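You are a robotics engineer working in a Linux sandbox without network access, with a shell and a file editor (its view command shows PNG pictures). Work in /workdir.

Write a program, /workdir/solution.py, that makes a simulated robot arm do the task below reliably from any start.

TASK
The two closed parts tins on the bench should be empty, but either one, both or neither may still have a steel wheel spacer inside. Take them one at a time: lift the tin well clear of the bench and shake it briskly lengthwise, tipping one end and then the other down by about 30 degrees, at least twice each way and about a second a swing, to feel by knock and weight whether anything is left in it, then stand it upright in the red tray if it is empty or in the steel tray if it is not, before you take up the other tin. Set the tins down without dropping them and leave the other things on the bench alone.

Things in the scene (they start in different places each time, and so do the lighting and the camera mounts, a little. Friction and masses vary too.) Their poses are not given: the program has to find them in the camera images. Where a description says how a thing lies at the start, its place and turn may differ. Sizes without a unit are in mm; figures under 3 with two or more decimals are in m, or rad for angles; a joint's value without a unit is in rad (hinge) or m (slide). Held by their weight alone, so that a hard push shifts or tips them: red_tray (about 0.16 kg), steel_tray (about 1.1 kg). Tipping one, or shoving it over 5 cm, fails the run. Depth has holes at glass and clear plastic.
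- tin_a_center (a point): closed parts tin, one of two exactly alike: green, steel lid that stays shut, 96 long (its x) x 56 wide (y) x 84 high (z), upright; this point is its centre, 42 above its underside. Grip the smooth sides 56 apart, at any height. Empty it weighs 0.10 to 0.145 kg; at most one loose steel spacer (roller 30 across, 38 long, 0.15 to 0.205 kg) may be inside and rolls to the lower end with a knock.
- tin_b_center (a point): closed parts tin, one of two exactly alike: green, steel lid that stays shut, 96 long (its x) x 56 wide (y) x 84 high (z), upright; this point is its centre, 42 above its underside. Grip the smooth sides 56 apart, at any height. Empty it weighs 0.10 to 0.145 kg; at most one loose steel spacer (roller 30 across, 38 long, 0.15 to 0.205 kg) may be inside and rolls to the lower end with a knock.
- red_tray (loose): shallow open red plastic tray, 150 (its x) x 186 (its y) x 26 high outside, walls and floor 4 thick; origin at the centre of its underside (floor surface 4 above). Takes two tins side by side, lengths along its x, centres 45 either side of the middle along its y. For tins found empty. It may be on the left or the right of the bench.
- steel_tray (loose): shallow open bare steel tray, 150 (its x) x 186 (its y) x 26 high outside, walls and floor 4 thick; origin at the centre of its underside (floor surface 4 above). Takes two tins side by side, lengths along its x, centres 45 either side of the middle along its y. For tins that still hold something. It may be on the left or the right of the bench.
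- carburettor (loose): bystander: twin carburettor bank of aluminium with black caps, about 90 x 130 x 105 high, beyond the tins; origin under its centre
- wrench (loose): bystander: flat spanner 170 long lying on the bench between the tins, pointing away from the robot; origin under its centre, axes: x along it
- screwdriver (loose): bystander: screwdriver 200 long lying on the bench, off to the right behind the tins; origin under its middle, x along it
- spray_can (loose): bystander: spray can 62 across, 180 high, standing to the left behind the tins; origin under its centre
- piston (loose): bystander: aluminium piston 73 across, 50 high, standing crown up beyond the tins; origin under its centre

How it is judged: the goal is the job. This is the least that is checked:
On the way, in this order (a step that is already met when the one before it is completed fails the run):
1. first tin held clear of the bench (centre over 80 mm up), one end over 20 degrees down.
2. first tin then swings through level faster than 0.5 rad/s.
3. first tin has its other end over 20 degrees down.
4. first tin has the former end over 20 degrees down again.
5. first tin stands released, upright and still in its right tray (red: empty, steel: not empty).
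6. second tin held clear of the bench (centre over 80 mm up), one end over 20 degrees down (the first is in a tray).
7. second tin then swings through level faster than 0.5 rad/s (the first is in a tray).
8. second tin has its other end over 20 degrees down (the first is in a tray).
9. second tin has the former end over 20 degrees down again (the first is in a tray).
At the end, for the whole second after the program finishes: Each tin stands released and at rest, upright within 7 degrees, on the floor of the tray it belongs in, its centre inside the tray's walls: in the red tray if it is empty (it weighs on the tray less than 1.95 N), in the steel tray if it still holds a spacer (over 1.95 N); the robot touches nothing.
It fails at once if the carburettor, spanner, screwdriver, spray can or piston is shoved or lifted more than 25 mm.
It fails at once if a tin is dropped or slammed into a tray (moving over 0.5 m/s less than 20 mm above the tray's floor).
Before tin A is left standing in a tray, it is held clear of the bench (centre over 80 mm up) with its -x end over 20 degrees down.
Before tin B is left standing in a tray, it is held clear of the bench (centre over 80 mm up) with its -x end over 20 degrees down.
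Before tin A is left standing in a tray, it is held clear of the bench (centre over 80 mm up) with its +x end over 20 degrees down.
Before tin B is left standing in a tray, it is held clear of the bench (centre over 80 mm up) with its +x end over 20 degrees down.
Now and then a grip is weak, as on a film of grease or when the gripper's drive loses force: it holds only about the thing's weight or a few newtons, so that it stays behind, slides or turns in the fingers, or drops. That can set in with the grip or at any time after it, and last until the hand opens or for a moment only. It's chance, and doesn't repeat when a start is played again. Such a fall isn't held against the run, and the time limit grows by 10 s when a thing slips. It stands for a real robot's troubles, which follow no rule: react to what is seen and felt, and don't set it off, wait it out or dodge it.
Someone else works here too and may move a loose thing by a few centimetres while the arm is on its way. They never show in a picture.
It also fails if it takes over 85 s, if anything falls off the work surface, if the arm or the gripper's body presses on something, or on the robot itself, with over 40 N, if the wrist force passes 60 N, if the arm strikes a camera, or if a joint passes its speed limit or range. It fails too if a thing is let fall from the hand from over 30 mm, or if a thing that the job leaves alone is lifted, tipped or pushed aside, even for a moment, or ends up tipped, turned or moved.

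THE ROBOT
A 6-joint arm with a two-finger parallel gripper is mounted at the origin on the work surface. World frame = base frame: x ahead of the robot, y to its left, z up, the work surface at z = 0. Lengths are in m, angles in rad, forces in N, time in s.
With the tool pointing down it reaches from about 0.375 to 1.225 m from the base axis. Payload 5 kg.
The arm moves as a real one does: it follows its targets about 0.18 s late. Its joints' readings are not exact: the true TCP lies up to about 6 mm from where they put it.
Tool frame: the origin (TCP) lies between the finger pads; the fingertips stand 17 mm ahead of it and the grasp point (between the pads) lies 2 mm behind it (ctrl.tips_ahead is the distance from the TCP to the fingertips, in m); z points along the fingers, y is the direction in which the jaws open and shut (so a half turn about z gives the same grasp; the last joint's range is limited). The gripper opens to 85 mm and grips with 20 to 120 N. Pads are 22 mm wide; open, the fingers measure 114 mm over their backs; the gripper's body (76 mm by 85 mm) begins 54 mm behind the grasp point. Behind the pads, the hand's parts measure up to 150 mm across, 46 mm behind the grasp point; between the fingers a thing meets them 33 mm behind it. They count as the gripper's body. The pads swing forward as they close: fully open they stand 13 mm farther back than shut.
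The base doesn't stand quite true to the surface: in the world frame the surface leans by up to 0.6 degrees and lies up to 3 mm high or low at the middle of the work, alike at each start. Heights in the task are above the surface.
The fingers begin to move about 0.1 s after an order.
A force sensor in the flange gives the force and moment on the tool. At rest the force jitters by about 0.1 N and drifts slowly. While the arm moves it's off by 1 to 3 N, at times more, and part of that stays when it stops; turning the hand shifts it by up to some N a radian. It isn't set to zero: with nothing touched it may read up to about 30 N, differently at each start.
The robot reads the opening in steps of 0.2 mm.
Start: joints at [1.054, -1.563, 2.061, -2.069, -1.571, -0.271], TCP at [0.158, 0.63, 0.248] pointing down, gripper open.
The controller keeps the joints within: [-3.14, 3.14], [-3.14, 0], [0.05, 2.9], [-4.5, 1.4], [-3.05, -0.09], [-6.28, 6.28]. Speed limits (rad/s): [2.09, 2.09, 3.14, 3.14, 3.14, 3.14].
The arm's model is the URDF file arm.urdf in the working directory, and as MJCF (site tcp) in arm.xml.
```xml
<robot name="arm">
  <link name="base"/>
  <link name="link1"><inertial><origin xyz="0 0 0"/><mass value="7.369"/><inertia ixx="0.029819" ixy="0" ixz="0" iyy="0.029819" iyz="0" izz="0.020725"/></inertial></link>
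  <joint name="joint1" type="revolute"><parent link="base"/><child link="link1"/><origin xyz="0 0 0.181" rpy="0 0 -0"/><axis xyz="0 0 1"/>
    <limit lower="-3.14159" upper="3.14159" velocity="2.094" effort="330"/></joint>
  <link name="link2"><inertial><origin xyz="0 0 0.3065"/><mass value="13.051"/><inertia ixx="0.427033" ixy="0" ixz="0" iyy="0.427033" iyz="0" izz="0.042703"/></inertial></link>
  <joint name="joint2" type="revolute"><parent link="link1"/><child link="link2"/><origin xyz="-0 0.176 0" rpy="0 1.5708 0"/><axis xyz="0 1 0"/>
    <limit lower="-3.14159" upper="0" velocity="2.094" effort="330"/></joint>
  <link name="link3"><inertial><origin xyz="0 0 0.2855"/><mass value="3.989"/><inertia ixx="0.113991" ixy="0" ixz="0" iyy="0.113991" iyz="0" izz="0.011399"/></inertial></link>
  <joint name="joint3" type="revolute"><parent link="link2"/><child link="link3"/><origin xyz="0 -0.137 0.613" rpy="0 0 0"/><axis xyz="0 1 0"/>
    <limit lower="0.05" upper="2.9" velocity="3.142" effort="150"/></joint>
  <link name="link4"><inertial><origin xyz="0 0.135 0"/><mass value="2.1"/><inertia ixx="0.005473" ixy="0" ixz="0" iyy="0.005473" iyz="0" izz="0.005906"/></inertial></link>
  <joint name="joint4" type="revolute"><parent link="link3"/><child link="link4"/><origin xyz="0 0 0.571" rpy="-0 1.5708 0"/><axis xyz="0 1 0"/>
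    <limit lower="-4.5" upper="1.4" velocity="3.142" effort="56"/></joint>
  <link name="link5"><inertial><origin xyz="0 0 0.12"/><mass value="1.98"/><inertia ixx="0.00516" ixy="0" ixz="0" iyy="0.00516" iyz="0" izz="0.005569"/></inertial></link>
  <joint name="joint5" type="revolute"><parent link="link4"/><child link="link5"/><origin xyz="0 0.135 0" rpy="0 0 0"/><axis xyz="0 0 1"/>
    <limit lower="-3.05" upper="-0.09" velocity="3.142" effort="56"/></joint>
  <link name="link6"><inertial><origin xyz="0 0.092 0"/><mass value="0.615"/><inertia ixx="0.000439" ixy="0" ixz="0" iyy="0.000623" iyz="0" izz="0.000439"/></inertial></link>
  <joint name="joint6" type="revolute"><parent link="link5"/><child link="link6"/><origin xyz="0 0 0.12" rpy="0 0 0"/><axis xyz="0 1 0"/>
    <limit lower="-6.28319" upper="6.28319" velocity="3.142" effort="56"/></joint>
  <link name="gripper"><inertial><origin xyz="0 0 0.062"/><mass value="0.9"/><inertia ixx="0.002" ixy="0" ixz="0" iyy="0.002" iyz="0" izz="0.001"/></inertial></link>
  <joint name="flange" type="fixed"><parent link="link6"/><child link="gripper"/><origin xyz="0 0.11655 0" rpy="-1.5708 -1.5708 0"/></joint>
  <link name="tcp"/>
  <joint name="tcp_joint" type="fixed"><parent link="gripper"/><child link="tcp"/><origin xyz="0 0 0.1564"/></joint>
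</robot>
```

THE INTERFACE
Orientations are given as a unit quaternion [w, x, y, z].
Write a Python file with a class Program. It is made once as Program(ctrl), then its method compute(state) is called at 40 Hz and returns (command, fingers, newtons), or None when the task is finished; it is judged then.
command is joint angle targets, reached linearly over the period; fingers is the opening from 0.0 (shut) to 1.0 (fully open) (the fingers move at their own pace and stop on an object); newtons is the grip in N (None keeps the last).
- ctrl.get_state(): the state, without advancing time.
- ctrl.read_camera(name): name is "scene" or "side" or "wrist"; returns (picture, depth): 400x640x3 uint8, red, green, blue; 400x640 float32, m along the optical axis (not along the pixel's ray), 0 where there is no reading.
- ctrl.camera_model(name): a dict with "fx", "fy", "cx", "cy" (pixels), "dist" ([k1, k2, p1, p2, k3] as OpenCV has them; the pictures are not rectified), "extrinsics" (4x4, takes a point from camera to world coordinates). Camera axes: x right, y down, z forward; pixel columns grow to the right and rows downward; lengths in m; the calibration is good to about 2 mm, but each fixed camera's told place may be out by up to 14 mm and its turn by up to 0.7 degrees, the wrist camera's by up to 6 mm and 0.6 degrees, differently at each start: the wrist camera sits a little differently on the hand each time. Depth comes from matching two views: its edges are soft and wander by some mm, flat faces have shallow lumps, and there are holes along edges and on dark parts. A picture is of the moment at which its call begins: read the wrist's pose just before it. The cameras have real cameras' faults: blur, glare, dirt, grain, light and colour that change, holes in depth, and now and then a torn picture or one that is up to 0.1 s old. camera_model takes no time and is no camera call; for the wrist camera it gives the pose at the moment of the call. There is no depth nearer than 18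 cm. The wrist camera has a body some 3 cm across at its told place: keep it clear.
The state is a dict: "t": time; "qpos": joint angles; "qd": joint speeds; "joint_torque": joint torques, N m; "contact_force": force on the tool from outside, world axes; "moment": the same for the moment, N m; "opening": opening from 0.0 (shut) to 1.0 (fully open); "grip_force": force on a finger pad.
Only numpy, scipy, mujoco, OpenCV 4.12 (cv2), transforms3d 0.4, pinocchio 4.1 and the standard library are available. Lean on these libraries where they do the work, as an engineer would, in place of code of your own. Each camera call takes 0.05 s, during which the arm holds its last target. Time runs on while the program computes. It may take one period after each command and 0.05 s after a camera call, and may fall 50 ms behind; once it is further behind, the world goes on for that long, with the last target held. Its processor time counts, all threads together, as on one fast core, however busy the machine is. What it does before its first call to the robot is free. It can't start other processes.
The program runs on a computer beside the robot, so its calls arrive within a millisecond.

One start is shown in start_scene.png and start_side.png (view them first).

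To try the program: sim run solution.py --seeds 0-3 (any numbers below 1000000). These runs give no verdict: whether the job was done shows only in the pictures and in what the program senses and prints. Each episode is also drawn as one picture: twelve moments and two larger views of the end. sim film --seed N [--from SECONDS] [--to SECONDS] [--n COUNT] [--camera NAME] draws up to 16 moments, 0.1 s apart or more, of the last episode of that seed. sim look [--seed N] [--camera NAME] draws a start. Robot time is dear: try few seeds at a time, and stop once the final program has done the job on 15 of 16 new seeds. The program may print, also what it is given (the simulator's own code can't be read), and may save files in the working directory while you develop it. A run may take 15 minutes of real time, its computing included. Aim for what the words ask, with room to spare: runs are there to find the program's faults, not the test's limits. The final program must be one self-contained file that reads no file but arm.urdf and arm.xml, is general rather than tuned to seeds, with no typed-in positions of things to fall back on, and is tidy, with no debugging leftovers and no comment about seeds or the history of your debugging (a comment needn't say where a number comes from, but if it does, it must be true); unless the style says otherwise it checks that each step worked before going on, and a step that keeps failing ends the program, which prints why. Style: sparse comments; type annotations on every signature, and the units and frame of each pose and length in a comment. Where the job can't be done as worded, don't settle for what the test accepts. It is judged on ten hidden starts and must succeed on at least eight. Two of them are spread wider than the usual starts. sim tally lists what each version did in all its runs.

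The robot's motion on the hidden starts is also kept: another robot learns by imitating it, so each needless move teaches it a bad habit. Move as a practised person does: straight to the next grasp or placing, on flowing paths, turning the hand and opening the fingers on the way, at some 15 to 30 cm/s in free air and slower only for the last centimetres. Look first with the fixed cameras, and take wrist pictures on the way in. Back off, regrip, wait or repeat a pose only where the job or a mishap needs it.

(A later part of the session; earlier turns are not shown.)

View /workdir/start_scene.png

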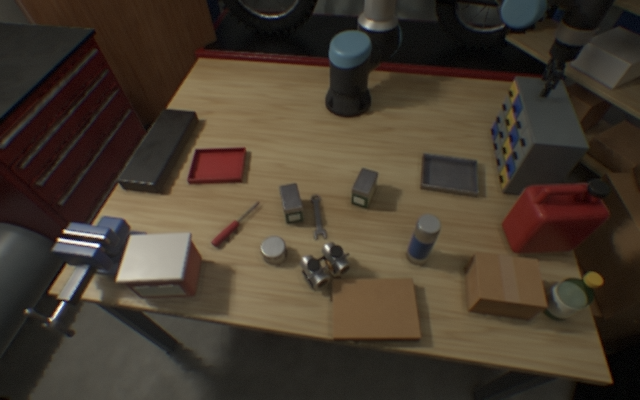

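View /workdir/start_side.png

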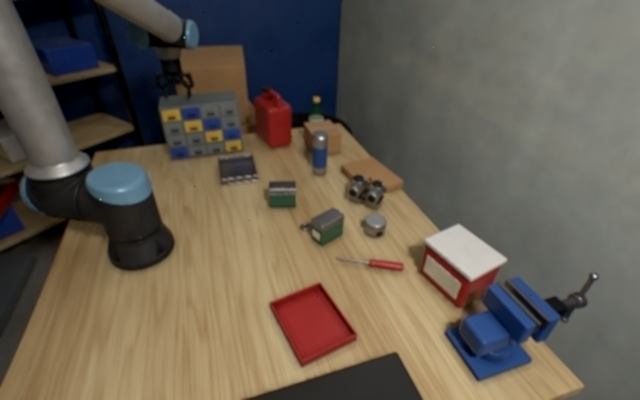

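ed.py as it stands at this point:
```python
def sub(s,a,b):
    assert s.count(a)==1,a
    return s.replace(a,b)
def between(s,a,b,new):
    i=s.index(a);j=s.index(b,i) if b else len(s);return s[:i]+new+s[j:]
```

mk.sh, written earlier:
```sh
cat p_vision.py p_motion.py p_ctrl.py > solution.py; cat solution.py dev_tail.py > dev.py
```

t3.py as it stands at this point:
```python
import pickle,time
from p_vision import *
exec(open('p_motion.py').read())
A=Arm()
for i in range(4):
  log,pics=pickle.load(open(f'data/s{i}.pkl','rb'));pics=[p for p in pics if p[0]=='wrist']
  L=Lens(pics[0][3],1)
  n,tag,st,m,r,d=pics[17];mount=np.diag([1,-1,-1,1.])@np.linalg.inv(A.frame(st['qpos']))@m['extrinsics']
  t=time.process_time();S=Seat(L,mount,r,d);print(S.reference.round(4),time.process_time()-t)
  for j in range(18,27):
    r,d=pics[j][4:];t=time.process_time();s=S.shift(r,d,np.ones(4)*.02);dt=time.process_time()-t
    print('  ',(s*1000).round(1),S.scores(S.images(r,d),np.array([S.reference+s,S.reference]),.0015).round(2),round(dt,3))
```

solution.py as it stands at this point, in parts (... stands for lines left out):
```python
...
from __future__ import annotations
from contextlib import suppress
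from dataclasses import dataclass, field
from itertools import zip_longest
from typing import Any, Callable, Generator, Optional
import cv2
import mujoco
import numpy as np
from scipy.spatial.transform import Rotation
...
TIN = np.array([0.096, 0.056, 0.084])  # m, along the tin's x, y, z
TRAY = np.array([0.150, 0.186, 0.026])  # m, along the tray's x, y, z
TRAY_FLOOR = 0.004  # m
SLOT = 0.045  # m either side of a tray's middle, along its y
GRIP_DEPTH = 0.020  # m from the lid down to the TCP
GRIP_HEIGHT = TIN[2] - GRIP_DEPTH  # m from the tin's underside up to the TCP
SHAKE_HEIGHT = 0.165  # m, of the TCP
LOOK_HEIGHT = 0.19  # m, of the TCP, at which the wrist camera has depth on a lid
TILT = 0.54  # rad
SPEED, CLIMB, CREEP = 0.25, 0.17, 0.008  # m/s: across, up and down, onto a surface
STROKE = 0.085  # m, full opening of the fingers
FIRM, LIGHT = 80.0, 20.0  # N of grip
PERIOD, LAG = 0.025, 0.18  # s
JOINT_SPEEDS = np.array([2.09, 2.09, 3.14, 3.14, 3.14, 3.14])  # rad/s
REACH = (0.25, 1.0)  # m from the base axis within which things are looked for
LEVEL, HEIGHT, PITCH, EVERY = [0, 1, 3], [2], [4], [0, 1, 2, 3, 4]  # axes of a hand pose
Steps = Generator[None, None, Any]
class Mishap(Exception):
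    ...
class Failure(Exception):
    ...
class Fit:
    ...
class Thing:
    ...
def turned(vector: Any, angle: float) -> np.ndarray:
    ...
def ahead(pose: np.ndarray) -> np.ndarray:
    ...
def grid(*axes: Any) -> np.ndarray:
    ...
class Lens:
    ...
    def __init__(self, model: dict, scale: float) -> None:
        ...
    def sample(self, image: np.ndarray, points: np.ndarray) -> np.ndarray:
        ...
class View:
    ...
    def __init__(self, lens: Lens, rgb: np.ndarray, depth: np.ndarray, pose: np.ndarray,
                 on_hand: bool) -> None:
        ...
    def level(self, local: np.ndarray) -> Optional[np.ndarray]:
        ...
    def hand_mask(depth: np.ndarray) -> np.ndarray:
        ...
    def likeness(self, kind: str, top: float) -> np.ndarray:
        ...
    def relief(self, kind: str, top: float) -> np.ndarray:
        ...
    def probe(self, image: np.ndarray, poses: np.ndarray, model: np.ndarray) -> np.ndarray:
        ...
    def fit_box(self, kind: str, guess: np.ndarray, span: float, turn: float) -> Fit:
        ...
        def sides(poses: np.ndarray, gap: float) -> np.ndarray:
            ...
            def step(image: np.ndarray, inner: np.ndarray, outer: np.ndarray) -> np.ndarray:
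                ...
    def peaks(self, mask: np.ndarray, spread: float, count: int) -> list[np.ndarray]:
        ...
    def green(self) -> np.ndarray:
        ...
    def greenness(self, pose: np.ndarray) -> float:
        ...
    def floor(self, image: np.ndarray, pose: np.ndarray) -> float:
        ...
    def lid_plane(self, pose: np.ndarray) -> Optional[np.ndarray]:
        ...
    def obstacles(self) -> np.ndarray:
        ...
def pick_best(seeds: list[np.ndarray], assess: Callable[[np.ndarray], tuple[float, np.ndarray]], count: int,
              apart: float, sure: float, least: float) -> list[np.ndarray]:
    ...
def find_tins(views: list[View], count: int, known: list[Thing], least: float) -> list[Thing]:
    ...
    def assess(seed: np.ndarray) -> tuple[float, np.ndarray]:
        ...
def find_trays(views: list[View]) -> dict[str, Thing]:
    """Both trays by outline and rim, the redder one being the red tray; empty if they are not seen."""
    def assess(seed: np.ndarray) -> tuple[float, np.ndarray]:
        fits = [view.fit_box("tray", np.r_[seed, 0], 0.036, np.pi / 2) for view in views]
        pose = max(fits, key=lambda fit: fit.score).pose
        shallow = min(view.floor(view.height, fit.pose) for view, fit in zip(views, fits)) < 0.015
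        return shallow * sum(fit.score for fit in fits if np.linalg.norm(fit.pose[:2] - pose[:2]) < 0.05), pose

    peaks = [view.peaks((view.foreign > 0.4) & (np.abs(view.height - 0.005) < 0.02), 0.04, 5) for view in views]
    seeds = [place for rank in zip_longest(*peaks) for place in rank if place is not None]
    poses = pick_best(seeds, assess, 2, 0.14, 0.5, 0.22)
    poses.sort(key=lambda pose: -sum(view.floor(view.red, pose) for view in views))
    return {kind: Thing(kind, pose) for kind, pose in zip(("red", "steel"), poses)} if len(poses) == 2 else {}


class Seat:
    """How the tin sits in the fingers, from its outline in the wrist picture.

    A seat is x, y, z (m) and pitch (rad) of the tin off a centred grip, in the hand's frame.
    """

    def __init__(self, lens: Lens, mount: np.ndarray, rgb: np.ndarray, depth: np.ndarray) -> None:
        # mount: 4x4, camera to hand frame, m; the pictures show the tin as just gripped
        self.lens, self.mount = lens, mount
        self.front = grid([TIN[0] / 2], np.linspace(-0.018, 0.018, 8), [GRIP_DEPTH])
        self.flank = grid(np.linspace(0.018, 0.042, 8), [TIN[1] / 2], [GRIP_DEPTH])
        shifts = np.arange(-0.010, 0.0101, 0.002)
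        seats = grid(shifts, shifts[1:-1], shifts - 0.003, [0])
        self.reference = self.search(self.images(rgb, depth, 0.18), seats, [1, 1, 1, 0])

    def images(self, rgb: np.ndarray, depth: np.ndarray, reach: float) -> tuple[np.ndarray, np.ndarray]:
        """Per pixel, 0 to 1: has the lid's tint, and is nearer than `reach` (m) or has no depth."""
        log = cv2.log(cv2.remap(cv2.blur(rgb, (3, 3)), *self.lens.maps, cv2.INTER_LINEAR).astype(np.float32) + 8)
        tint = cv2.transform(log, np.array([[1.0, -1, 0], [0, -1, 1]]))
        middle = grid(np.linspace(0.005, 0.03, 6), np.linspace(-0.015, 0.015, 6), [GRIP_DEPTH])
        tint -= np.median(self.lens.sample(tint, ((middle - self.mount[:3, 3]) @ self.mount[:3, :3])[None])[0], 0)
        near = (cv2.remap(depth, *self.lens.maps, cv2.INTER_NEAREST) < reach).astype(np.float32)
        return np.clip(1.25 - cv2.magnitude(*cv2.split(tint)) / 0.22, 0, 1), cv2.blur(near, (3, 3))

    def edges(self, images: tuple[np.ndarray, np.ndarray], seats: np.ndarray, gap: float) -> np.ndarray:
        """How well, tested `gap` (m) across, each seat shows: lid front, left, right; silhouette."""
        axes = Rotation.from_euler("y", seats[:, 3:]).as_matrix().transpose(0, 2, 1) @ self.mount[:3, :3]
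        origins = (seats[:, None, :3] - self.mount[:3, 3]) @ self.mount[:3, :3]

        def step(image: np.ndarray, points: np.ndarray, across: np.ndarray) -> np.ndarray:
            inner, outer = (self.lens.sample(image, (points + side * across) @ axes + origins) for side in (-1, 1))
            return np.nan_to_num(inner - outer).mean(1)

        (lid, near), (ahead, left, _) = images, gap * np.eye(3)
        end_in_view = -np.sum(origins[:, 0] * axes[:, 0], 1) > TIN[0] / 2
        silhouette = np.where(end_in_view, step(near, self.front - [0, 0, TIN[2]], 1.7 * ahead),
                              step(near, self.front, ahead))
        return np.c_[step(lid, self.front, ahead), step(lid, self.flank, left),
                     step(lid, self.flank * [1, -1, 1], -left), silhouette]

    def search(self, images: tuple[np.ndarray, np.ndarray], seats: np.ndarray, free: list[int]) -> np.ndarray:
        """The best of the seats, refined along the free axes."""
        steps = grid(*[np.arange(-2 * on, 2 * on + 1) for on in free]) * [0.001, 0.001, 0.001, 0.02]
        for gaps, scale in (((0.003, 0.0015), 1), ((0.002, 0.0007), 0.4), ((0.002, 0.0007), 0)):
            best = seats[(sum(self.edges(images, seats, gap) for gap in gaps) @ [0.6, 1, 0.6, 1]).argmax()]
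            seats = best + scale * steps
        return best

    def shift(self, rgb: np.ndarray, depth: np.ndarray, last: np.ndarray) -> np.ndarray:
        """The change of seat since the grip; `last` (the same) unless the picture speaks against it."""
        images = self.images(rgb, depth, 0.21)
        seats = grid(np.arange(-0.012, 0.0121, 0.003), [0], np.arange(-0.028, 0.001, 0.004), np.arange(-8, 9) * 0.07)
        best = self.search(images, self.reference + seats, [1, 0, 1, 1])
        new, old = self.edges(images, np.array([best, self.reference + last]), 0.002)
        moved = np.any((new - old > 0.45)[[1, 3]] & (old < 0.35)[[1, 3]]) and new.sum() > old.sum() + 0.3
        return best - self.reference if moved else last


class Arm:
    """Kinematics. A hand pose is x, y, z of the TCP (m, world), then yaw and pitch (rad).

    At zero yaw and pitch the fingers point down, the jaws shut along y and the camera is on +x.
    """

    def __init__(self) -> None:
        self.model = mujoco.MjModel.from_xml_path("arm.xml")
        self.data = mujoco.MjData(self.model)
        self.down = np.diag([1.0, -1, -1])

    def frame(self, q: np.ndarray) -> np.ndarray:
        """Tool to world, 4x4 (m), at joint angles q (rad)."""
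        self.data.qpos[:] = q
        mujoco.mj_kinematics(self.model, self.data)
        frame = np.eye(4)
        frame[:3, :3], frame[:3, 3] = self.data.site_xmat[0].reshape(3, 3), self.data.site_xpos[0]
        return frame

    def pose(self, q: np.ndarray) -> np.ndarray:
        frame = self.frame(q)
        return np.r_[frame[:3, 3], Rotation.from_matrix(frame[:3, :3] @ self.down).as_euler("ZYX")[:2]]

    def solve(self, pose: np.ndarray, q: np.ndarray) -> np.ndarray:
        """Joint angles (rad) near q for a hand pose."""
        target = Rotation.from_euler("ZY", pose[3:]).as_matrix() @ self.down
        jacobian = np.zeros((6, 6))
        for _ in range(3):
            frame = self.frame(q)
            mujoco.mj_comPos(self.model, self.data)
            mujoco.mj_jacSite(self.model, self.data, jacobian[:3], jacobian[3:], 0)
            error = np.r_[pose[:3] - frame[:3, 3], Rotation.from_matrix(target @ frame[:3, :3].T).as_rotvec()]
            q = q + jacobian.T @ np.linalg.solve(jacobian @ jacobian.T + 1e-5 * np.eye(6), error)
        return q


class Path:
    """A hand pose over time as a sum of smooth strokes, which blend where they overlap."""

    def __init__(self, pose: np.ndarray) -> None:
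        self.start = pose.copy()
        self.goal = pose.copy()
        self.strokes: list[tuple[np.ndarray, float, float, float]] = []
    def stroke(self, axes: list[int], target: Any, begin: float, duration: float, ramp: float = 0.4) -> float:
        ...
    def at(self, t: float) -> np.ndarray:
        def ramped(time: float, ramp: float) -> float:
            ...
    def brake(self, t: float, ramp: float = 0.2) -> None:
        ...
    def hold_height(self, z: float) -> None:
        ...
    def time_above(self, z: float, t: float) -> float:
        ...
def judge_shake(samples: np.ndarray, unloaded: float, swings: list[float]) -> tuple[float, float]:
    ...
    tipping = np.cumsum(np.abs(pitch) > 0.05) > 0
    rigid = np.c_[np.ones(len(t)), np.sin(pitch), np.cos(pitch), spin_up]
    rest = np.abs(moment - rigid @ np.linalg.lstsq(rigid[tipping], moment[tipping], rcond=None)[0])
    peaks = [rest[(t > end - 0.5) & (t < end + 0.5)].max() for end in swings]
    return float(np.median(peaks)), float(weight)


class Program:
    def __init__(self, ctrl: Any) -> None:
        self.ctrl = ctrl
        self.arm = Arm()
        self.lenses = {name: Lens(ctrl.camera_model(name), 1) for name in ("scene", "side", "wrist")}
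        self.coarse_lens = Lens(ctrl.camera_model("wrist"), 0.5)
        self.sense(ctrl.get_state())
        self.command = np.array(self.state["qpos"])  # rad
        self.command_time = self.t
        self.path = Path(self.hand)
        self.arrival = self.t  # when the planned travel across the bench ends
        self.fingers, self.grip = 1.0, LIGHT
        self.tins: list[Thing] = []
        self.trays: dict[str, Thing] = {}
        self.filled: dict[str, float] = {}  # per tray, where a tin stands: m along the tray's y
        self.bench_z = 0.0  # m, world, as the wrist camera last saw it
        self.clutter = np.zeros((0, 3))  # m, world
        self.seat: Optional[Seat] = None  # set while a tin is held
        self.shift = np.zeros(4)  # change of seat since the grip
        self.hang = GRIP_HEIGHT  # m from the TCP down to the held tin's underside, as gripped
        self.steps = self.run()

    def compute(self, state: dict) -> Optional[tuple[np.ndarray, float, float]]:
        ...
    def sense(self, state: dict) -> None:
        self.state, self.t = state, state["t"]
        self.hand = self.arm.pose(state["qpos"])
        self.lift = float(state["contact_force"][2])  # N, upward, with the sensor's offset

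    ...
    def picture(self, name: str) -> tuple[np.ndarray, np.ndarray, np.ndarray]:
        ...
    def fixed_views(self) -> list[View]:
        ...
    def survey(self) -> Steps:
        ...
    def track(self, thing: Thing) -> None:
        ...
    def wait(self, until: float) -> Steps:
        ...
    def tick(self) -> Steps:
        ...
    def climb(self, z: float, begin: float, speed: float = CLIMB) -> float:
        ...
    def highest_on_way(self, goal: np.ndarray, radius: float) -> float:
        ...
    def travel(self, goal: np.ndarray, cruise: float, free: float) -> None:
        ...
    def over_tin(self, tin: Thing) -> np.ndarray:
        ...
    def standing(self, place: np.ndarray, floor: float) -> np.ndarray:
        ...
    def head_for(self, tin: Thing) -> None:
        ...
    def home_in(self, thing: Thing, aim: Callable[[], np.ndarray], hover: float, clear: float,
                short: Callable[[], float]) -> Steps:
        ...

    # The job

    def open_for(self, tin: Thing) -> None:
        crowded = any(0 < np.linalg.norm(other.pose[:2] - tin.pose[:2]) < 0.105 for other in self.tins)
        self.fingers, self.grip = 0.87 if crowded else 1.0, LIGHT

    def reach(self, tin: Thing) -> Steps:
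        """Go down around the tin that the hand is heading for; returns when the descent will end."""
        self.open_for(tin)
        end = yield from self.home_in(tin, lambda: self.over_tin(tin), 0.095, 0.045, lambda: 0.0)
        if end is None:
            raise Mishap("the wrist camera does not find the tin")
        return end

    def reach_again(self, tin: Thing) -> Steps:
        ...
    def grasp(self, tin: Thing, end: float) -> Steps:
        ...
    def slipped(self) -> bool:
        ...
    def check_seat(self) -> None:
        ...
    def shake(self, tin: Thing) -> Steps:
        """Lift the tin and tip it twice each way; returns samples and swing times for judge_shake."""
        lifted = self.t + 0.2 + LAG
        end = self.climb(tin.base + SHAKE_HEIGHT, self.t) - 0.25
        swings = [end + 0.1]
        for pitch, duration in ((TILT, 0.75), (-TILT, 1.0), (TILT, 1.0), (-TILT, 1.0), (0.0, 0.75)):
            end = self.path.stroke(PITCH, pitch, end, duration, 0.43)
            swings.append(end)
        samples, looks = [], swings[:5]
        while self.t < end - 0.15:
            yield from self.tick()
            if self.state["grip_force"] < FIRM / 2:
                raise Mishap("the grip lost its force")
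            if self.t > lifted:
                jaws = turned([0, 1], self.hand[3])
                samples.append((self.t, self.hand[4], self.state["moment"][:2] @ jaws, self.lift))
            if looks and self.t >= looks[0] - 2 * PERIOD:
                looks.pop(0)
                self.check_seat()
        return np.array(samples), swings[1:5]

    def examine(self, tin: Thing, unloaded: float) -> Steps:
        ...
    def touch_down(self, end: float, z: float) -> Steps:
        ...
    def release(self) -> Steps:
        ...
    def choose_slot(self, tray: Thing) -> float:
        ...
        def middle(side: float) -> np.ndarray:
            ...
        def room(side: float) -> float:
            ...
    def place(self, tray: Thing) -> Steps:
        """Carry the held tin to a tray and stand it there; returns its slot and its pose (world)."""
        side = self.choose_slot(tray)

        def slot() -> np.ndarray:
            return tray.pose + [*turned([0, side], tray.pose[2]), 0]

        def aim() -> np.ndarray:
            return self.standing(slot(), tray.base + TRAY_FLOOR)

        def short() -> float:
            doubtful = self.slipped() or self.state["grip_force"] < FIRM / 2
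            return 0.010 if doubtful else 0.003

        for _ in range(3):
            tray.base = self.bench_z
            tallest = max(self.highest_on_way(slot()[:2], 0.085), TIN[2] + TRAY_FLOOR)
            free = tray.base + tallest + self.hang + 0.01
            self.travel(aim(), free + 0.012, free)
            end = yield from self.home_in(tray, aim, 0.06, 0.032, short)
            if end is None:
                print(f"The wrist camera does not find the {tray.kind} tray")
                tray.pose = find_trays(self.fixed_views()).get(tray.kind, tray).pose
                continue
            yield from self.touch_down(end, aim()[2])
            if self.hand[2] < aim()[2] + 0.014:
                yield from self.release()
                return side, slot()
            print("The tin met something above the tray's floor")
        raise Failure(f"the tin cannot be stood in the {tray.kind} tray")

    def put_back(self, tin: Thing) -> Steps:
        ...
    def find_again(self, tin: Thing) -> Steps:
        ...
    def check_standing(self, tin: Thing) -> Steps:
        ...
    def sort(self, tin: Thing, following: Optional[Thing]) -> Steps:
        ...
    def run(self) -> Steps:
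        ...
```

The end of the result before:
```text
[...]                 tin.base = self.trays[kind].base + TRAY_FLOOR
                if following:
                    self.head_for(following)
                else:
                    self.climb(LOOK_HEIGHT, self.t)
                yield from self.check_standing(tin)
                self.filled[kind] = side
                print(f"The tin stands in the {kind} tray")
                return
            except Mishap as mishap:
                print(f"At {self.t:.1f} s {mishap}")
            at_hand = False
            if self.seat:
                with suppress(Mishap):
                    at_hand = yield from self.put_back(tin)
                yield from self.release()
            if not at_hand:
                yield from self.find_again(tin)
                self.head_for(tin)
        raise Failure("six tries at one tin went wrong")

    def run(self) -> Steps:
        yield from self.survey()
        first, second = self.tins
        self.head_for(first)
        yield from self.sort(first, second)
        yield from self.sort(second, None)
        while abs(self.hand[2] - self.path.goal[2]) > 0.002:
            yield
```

```bash
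cd /workdir; python3 - <<'E'
from ed import *
s=open('p_ctrl.py').read()
s=sub(s,'''        swings = [end + 0.1]
''','''        looks, swings = [end + 0.1], []
''')
s=sub(s,"        samples, looks = [], swings[:5]\n","        swings.pop()  # the last stroke only levels the tin\n        looks += swings\n        samples = []\n")
s=sub(s,"swings[1:5]","swings")
s=sub(s,"        self.hand = self.arm.pose(state[\"qpos\"])\n","        self.hand = self.arm.pose(state[\"qpos\"])  # hand pose: m, rad, world\n")
s=sub(s,"# change of seat since the grip","# change of seat since the grip: m, rad, hand frame")
s=sub(s,"its slot and its pose (world).","its slot (m) and its pose (x, y, yaw; world).")
s=sub(s,"class Program:\n",'class Program:\n    """The job is a generator that plans `path` and yields once a period; `compute` follows the path."""\n\n')
s=sub(s,"    def reach(self","    def reach(self")
open('p_ctrl.py','w').write(s)
m=open('p_motion.py').read()
m=sub(m,'"""A hand pose over time as','"""A hand pose (m, rad; world) over time as')
m=sub(m,"    def pose(self, q: np.ndarray) -> np.ndarray:\n",'    def pose(self, q: np.ndarray) -> np.ndarray:\n        """The hand pose (m, rad; world) at joint angles q (rad)."""\n')
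m=sub(m,"near q for a hand pose.","near q for a hand pose (m, rad; world).")
open('p_motion.py','w').write(m)
E
sh mk.sh; awk 'length>120' solution.py; sed -n '1,/^class Seat/p' solution.py; sim run solution.py --seeds 200-207
```

```text
"""Shake two parts tins and sort them into the red (empty) or steel (not empty) tray.

Lengths are in m, angles in rad, times in s, forces in N. Unless a comment says otherwise,
poses are in the world (base) frame and heights are above the bench.
"""
from __future__ import annotations

from contextlib import suppress
from dataclasses import dataclass, field
from itertools import zip_longest
from typing import Any, Callable, Generator, Optional

import cv2
import mujoco
import numpy as np
from scipy.spatial.transform import Rotation

cv2.setNumThreads(1)

TIN = np.array([0.096, 0.056, 0.084])  # m, along the tin's x, y, z
TRAY = np.array([0.150, 0.186, 0.026])  # m, along the tray's x, y, z
TRAY_FLOOR = 0.004  # m
SLOT = 0.045  # m either side of a tray's middle, along its y
GRIP_DEPTH = 0.020  # m from the lid down to the TCP
GRIP_HEIGHT = TIN[2] - GRIP_DEPTH  # m from the tin's underside up to the TCP
SHAKE_HEIGHT = 0.165  # m, of the TCP
LOOK_HEIGHT = 0.19  # m, of the TCP, at which the wrist camera has depth on a lid
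TILT = 0.54  # rad
SPEED, CLIMB, CREEP = 0.25, 0.17, 0.008  # m/s: across, up and down, onto a surface
STROKE = 0.085  # m, full opening of the fingers
FIRM, LIGHT = 80.0, 20.0  # N of grip
PERIOD, LAG = 0.025, 0.18  # s
JOINT_SPEEDS = np.array([2.09, 2.09, 3.14, 3.14, 3.14, 3.14])  # rad/s
REACH = (0.25, 1.0)  # m from the base axis within which things are looked for
LEVEL, HEIGHT, PITCH, EVERY = [0, 1, 3], [2], [4], [0, 1, 2, 3, 4]  # axes of a hand pose

Steps = Generator[None, None, Any]


class Mishap(Exception):
    """A step went wrong and may be tried again."""


class Failure(Exception):
    """The job cannot be finished."""


@dataclass
class Fit:
    pose: np.ndarray  # x, y (m) and yaw (rad) of a box on the bench, world frame
    score: float  # share of the outline that the picture bears out
    support: float  # the same for the best side across the less well seen axis


@dataclass
class Thing:
    kind: str  # "tin", "red" or "steel"
    pose: np.ndarray  # x, y (m) and yaw (rad), world frame
    base: float = 0.0  # m, world z of what it stands on
    pitch: float = 0.0  # rad, of a tin that leans on something
    sightings: list[np.ndarray] = field(default_factory=list)  # pose and bench z, on this approach
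    confirmed: bool = False  # the latest sighting agrees with an earlier one


def turned(vector: Any, angle: float) -> np.ndarray:
    """A 2-vector turned counter-clockwise by an angle (rad)."""
    cos, sin = np.cos(angle), np.sin(angle)
    return np.array([[cos, -sin], [sin, cos]]) @ vector


def ahead(pose: np.ndarray) -> np.ndarray:
    """A box's pose (x, y, yaw; world) with the yaw, which repeats each half turn, nearest to zero."""
    return np.array([pose[0], pose[1], (pose[2] + np.pi / 2) % np.pi - np.pi / 2])


def grid(*axes: Any) -> np.ndarray:
    return np.stack(np.meshgrid(*axes, indexing="ij"), -1).reshape(-1, len(axes))


class Lens:
    """Rectifies a camera's pictures to a pinhole model at `scale` times their size."""

    def __init__(self, model: dict, scale: float) -> None:
        k = np.array([[model["fx"], 0, model["cx"]], [0, model["fy"], model["cy"]], [0, 0, 1]])
        self.k = np.diag([scale, scale, 1]) @ k
        width, height = int(640 * scale), int(400 * scale)
        self.maps = cv2.initUndistortRectifyMap(
            k, np.asarray(model["dist"]), None, self.k, (width, height), cv2.CV_32FC1)
        pixels = np.dstack([*np.meshgrid(np.arange(width), np.arange(height)), np.ones((height, width))])
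        self.rays = (pixels @ np.linalg.inv(self.k).T).astype(np.float32)  # camera frame, z = 1

    def sample(self, image: np.ndarray, points: np.ndarray) -> np.ndarray:
        """Values of a rectified image at points (n x m x 3; m, camera frame), NaN outside it."""
        inverse = 1 / np.maximum(points[..., 2], 1e-3)
        u = points[..., 0] * inverse * float(self.k[0, 0]) + float(self.k[0, 2])
        v = points[..., 1] * inverse * float(self.k[1, 1]) + float(self.k[1, 2])
        return cv2.remap(image, u.astype(np.float32), v.astype(np.float32), cv2.INTER_LINEAR,
                         borderMode=cv2.BORDER_CONSTANT, borderValue=(np.nan,) * 4)


class View:
    """One colour and depth picture, with the camera's pose levelled on the bench it shows."""

    def __init__(self, lens: Lens, rgb: np.ndarray, depth: np.ndarray, pose: np.ndarray,
                 on_hand: bool) -> None:
        # pose: 4x4, camera to world, m
        self.lens, self.on_hand = lens, on_hand
        rgb = cv2.remap(cv2.GaussianBlur(rgb, (0, 0), 0.8), *lens.maps, cv2.INTER_LINEAR)
        depth = cv2.remap(depth, *lens.maps, cv2.INTER_NEAREST)
        local = lens.rays * np.where(depth > 0, depth, np.nan)[..., None]
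        self.rotation, self.origin = pose[:3, :3].copy(), pose[:3, 3].copy()
        self.bench_z = 0.0  # m, world z of the bench under the camera, by the told pose
        bench = self.level(local[::4, ::4].reshape(-1, 3))
        self.valid = bench is not None
        if bench is None:
            return
        self.points = cv2.transform(local, np.c_[self.rotation, self.origin])
        self.height = np.ascontiguousarray(self.points[..., 2])
        log = cv2.log(rgb.astype(np.float32) + 8)
        tint = cv2.transform(log, np.array([[1.0, -1, 0], [0, -1, 1]]))
        tint -= np.median(tint[::4, ::4].reshape(-1, 2)[bench], axis=0)
        self.red, self.blue = cv2.split(tint)  # log ratios to green, less those of the wood
        self.foreign = np.clip((cv2.magnitude(self.red, self.blue) - 0.06) / 0.24, 0, 1)
        self.hidden = self.hand_mask(depth) if on_hand else np.zeros(depth.shape, bool)

    def level(self, local: np.ndarray) -> Optional[np.ndarray]:
        """Correct the camera's tilt and height; returns which points (m, camera frame) are bench."""
        points = local @ self.rotation.T + self.origin
        radius = np.hypot(points[:, 0], points[:, 1])
        near = (np.abs(points[:, 2]) < 0.04) & (radius < REACH[1]) & (points[:, 0] > 0)
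        if near.sum() < 200:
            return None
        design = np.c_[points[:, :2] - self.origin[:2], np.ones(len(points))]
        plane = np.array([0, 0, np.median(points[near, 2])])
        for band in (0.012, 0.007, 0.004, 0.004):
            bench = near & (np.abs(design @ plane - points[:, 2]) < band)
            plane = np.linalg.lstsq(design[bench], points[bench, 2], rcond=None)[0]
        if bench.sum() < 200 or np.hypot(*plane[:2]) > 0.06:
            return None
        self.rotation = Rotation.from_rotvec([-plane[1], plane[0], 0]).as_matrix() @ self.rotation
        self.origin[2] -= plane[2]
        self.bench_z = float(plane[2])
        return bench

    @staticmethod
    def hand_mask(depth: np.ndarray) -> np.ndarray:
        """The fingers and what they hold: too near for depth, and joined to the picture's foot."""
        blank = cv2.morphologyEx((depth == 0).astype(np.uint8), cv2.MORPH_OPEN, np.ones((7, 7)))
        labels = cv2.connectedComponents(blank)[1]
        foot = np.unique(labels[-4])
        return cv2.dilate(np.isin(labels, foot[foot > 0]).astype(np.uint8), np.ones((5, 5))) > 0

    def likeness(self, kind: str, top: float) -> np.ndarray:
        """Per pixel, 0 to 1 for a colour that a tin or tray has and wood has not; NaN where it is hidden.

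        top: the thing's height, m.
        """
        likeness = self.foreign * (np.clip((0.45 - self.red) / 0.3, 0, 1) if kind == "tin" else 1)
        return np.where(self.hidden | (self.height > top + 0.025), np.nan, likeness).astype(np.float32)

    def relief(self, kind: str, top: float) -> np.ndarray:
        """Per pixel, 0 to 1 for lying at the height `top` (m) of a lid or rim; NaN where hidden."""
        if kind == "tin":
            relief = np.nan_to_num(np.clip(1.6 - np.abs(self.height - top) / 0.015, 0, 1), nan=0.25)
        else:
            relief = np.clip(self.height / (0.022 if self.on_hand else 0.014), 0, 1)
        return np.where(self.hidden | (self.height > top + 0.025), np.nan, relief).astype(np.float32)

    def probe(self, image: np.ndarray, poses: np.ndarray, model: np.ndarray) -> np.ndarray:
        """Image values at model points (m, box frame) for each box pose (x, y, yaw; world)."""
        cos, sin = np.cos(poses[:, 2]), np.sin(poses[:, 2])
        zero = np.zeros(len(poses))
        frames = np.stack([np.c_[cos, sin, zero], np.c_[-sin, cos, zero], np.c_[zero, zero, zero + 1],
                           np.c_[poses[:, :2], zero] - self.origin], 1) @ self.rotation
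        points = np.c_[model, np.ones(len(model))].astype(np.float32) @ frames.astype(np.float32)
        return self.lens.sample(image, points)

    def fit_box(self, kind: str, guess: np.ndarray, span: float, turn: float) -> Fit:
        """Best pose of a tin or tray within `span` (m) and `turn` (rad) of `guess` (x, y, yaw; world)."""
        size = TIN if kind == "tin" else TRAY
        colour, relief = self.likeness(kind, size[2]), self.relief(kind, size[2])
        normals = np.repeat([[1.0, 0, 0], [-1, 0, 0], [0, 1, 0], [0, -1, 0]], 8, axis=0)
        along = np.tile(np.linspace(-0.42, 0.42, 8), 4)[:, None] * np.cross([0, 0, 1], normals)
        rim = (normals / 2 + along + [0, 0, 1]) * size
        by_relief = 0.75 if self.on_hand and kind == "tin" else 0.4

        def sides(poses: np.ndarray, gap: float) -> np.ndarray:
            """For each pose, how well each of the four sides shows, tested `gap` (m) across it."""
            x, y, yaw = poses.mean(0)
            eye = Rotation.from_euler("z", -yaw).apply(self.origin - [x, y, 0])
            outline = rim.copy()
            outline[np.sum((eye - rim) * normals, 1) > 0, 2] = 0  # a wall in view ends at its foot

            def step(image: np.ndarray, inner: np.ndarray, outer: np.ndarray) -> np.ndarray:
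                return np.nan_to_num(self.probe(image, poses, inner) - self.probe(image, poses, outer))

            total = 0.0
            for across in (gap * normals, 2 * gap * normals):
                total += (1 - by_relief) * step(colour, outline - across, outline + across)
                if kind == "tin":
                    total += by_relief * step(relief, rim - across, rim + across)
            if kind != "tin":
                crest = rim - 0.002 * normals
                for across in (0.014 * normals, -0.014 * normals):
                    total += by_relief * step(relief, crest, crest + across)
            return total.reshape(-1, 4, 8).mean(2) / 2

        stride, swing = 0.009, 0.018 / size.max()
        shifts = np.arange(-np.ceil(span / stride), np.ceil(span / stride) + 1) * stride
        starts = []
        for yaw in np.arange(-np.ceil(turn / swing), np.ceil(turn / swing) + 1) * swing:
            poses = guess + grid(shifts, shifts, np.array([yaw]))
            values = sides(poses, 0.006).sum(1)
            starts.append((values.max(), poses[values.argmax()]))
        best = max(starts, key=lambda start: start[0])[1]
        steps = grid(*[np.arange(-2, 3)] * 3) * [stride, stride, swing]
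        for scale, gap in ((0.4, 0.004), (0.15, 0.002), (0.06, 0.0015)):
            poses = best + scale * steps
            best = poses[sides(poses, gap).sum(1).argmax()]
        shown = sides(best[None], 0.005)[0]
        return Fit(best, float(shown.mean()), float(shown.reshape(2, 2).max(1).min()))

    def peaks(self, mask: np.ndarray, spread: float, count: int) -> list[np.ndarray]:
        """The densest places (x, y; m, world) of the masked pixels, blurred by `spread` (m)."""
        points = self.points[mask & ~self.hidden & np.isfinite(self.height)]
        radius = np.hypot(points[:, 0], points[:, 1])
        points = points[(radius > REACH[0]) & (radius < REACH[1])]
        edges = np.arange(-1, 1.005, 0.01)
        area = np.sum((points - self.origin) ** 2, 1)
        density = np.histogram2d(points[:, 0], points[:, 1], (edges, edges), weights=area)[0]
        density = cv2.GaussianBlur(density, (0, 0), spread / 0.01)
        tops = np.argwhere((density == cv2.dilate(density, np.ones((7, 7)))) & (density > 0))
        return [edges[top] + 0.005 for top in tops[np.argsort(-density[tuple(tops.T)])][:count]]

    def green(self) -> np.ndarray:
        """Per pixel, how green it is: a log ratio, about zero for wood and steel."""
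        return -np.maximum(self.red, self.blue - 0.35)

    def greenness(self, pose: np.ndarray) -> float:
        """How green the lower walls of a tin at this pose (x, y, yaw; world) are."""
        core = grid(np.linspace(-0.35, 0.35, 6), np.linspace(-0.2, 0.2, 3), np.linspace(0, 0.3, 4)) * TIN
        return float(np.nan_to_num(self.probe(self.green(), pose[None], core)).mean())

    def floor(self, image: np.ndarray, pose: np.ndarray) -> float:
        """Median of an image over the floor of a tray at this pose (x, y, yaw; world)."""
        floor = grid(np.linspace(-0.35, 0.35, 6), np.linspace(-0.35, 0.35, 6), [0]) * TRAY
        return float(np.median(np.nan_to_num(self.probe(image, pose[None], floor))))

    def lid_plane(self, pose: np.ndarray) -> Optional[np.ndarray]:
        """Height (m) and slopes along x and y of the top of a tin at x, y, yaw (world), if seen flat."""
        lid = grid(np.linspace(-0.33, 0.33, 9), np.linspace(-0.28, 0.28, 5), [1]) * TIN
        heights = self.probe(self.height, pose[None], lid)[0]
        seen = np.abs(heights - TIN[2]) < 0.035
        if seen.sum() < 20:
            return None
        design = np.c_[np.ones(len(lid)), lid[:, :2]][seen]
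        plane = np.linalg.lstsq(design, heights[seen], rcond=None)[0]
        return plane if np.std(design @ plane - heights[seen]) < 0.004 else None

    def obstacles(self) -> np.ndarray:
        """Points (m, world) well above the bench, without those that depth smears behind edges."""
        height = np.nan_to_num(self.height)
        steady = cv2.morphologyEx(height, cv2.MORPH_GRADIENT, np.ones((3, 3))) < 0.015
        points = self.points[steady & (height > 0.04) & (height < 0.32)]
        return points[np.hypot(points[:, 0], points[:, 1]) > REACH[0]][::3]


def pick_best(seeds: list[np.ndarray], assess: Callable[[np.ndarray], tuple[float, np.ndarray]], count: int,
              apart: float, sure: float, least: float) -> list[np.ndarray]:
    """Up to `count` poses (x, y, yaw; world), `apart` (m) from each other, best first.

    assess turns a seed (x, y; m, world) into a merit and a pose. Poses under `least` merit are
    dropped, and the search ends once enough of them reach `sure`.
    """
    found: list[tuple[float, np.ndarray]] = []
    for seed in seeds:
        if any(merit > sure and np.linalg.norm(seed - pose[:2]) < apart for merit, pose in found):
            continue
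        ranked = sorted([*found, assess(seed)], key=lambda entry: -entry[0])
        found = []
        for merit, pose in ranked:
            if merit > least and all(np.linalg.norm(pose[:2] - other[:2]) > apart for _, other in found):
                found.append((merit, pose))
        if sum(merit > sure for merit, _ in found) >= count:
            break
    return [ahead(pose) for _, pose in found[:count]]


def find_tins(views: list[View], count: int, known: list[Thing], least: float) -> list[Thing]:
    """Up to `count` upright tins other than the known ones, by outline, lid height and green walls."""
    def assess(seed: np.ndarray) -> tuple[float, np.ndarray]:
        fits = [views[0].fit_box("tin", np.r_[seed, 0], 0.045, np.pi / 2)]
        if any(np.linalg.norm(fits[0].pose[:2] - tin.pose[:2]) < 0.055 for tin in known):
            return 0.0, fits[0].pose
        fits += [view.fit_box("tin", fits[0].pose, 0.027, 0) for view in views[1:]]
        green = max(view.greenness(fit.pose) for view, fit in zip(views, fits))
        return sum(fit.score for fit in fits) + green, fits[0].pose

    seeds = [place for view in views[::-1]
             for place in view.peaks((view.green() > 0.22) & (np.abs(view.height - 0.04) < 0.04), 0.025, 3)]
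    seeds += [place for view in views for place in view.peaks(np.abs(view.height - TIN[2]) < 0.012, 0.02, 12)]
    return [Thing("tin", pose) for pose in pick_best(seeds, assess, count, 0.055, 0.95, least)]


def find_trays(views: list[View]) -> dict[str, Thing]:
    """Both trays by outline and rim, the redder one being the red tray; empty if they are not seen."""
    def assess(seed: np.ndarray) -> tuple[float, np.ndarray]:
        fits = [view.fit_box("tray", np.r_[seed, 0], 0.036, np.pi / 2) for view in views]
        pose = max(fits, key=lambda fit: fit.score).pose
        shallow = min(view.floor(view.height, fit.pose) for view, fit in zip(views, fits)) < 0.015
        return shallow * sum(fit.score for fit in fits if np.linalg.norm(fit.pose[:2] - pose[:2]) < 0.05), pose

    peaks = [view.peaks((view.foreign > 0.4) & (np.abs(view.height - 0.005) < 0.02), 0.04, 5) for view in views]
    seeds = [place for rank in zip_longest(*peaks) for place in rank if place is not None]
    poses = pick_best(seeds, assess, 2, 0.14, 0.5, 0.22)
    poses.sort(key=lambda pose: -sum(view.floor(view.red, pose) for view in views))
    return {kind: Thing(kind, pose) for kind, pose in zip(("red", "steel"), poses)} if len(poses) == 2 else {}


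class Seat:
seed 200: ran (30.24 s, 0.22 s of it while the program computed)
  peaks (forces smoothed over 0.04 s; joint_speed as a share of its limit): {'wrist_N': 16.21, 'joint_speed': 0.77}
  printed:
    At 5.2 s the grip lost its force
    Knock 0.030 N m, weight 1.33 N
    The tin stands in the red tray
    Knock 0.645 N m, weight 2.45 N
    The tin stands in the steel tray
seed 201: ran (27.87 s, 0.23 s of it while the program computed)
  peaks (forces smoothed over 0.04 s; joint_speed as a share of its limit): {'wrist_N': 12.16, 'joint_speed': 0.77}
  printed:
    Knock 1.468 N m, weight 2.94 N
    The tin stands in the steel tray
    Knock 0.030 N m, weight 0.84 N
    The tin stands in the red tray
seed 202: ran (28.0 s, 0.23 s of it while the program computed)
  peaks (forces smoothed over 0.04 s; joint_speed as a share of its limit): {'wrist_N': 16.29, 'joint_speed': 0.77}
  printed:
    Knock 0.035 N m, weight 1.61 N
    The tin stands in the red tray
    Knock 0.463 N m, weight 2.78 N
    The tin stands in the steel tray
seed 203: ran (32.17 s, 0.68 s of it while the program computed)
  peaks (forces smoothed over 0.04 s; joint_speed as a share of its limit): {'wrist_N': 14.5, 'joint_speed': 0.75}; upsets: ['red_tray was moved 23 mm at 27.5 s']
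  printed:
    Knock 0.684 N m, weight 2.56 N
    The tin stands in the steel tray
    At 17.6 s the grip lost its force
    At 19.0 s the grip lost its force
    Knock 0.036 N m, weight 0.89 N
    The tin stands in the red tray
seed 204: ran (27.57 s, 0.23 s of it while the program computed)
  peaks (forces smoothed over 0.04 s; joint_speed as a share of its limit): {'wrist_N': 13.04, 'joint_speed': 0.75}
  printed:
    Knock 0.653 N m, weight 2.58 N
    The tin stands in the steel tray
    Knock 0.038 N m, weight 1.26 N
    The tin stands in the red tray
seed 205: ran (30.09 s, 0.22 s of it while the program computed)
  peaks (forces smoothed over 0.04 s; joint_speed as a share of its limit): {'wrist_N': 14.36, 'joint_speed': 0.79}; upsets: ['red_tray was moved 21 mm at 4.2 s']
  printed:
    At 5.4 s the grip lost its force
    Knock 1.903 N m, weight 3.36 N
    The tin stands in the steel tray
    Knock 0.047 N m, weight 0.87 N
    The tin stands in the red tray
seed 206: ran (30.04 s, 0.22 s of it while the program computed)
  peaks (forces smoothed over 0.04 s; joint_speed as a share of its limit): {'wrist_N': 14.36, 'joint_speed': 0.7}; upsets: ['red_tray was moved 22 mm at 25.4 s']
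  printed:
    Knock 0.704 N m, weight 2.59 N
    The tin stands in the steel tray
    At 17.5 s the grip lost its force
    Knock 0.039 N m, weight 1.72 N
    The tin stands in the red tray
seed 207: ran (28.71 s, 0.28 s of it while the program computed)
  peaks (forces smoothed over 0.04 s; joint_speed as a share of its limit): {'wrist_N': 16.03, 'joint_speed': 0.77}; upsets: ['red_tray was moved 16 mm at 11.9 s']
  printed:
    Knock 0.036 N m, weight 0.94 N
    The tin stands in the red tray
    Knock 0.029 N m, weight 0.75 N
    The tin stands in the red tray
seed 200 drawn, picture: /workdir/pics/film_74_200.png
seed 201 drawn, picture: /workdir/pics/film_74_201.png
seed 202 drawn, picture: /workdir/pics/film_74_202.png
seed 203 drawn, picture: /workdir/pics/film_74_203.png
seed 204 drawn, picture: /workdir/pics/film_74_204.png
seed 205 drawn, picture: /workdir/pics/film_74_205.png
seed 206 drawn, picture: /workdir/pics/film_74_206.png
seed 207 drawn, picture: /workdir/pics/film_74_207.png
8 run
```

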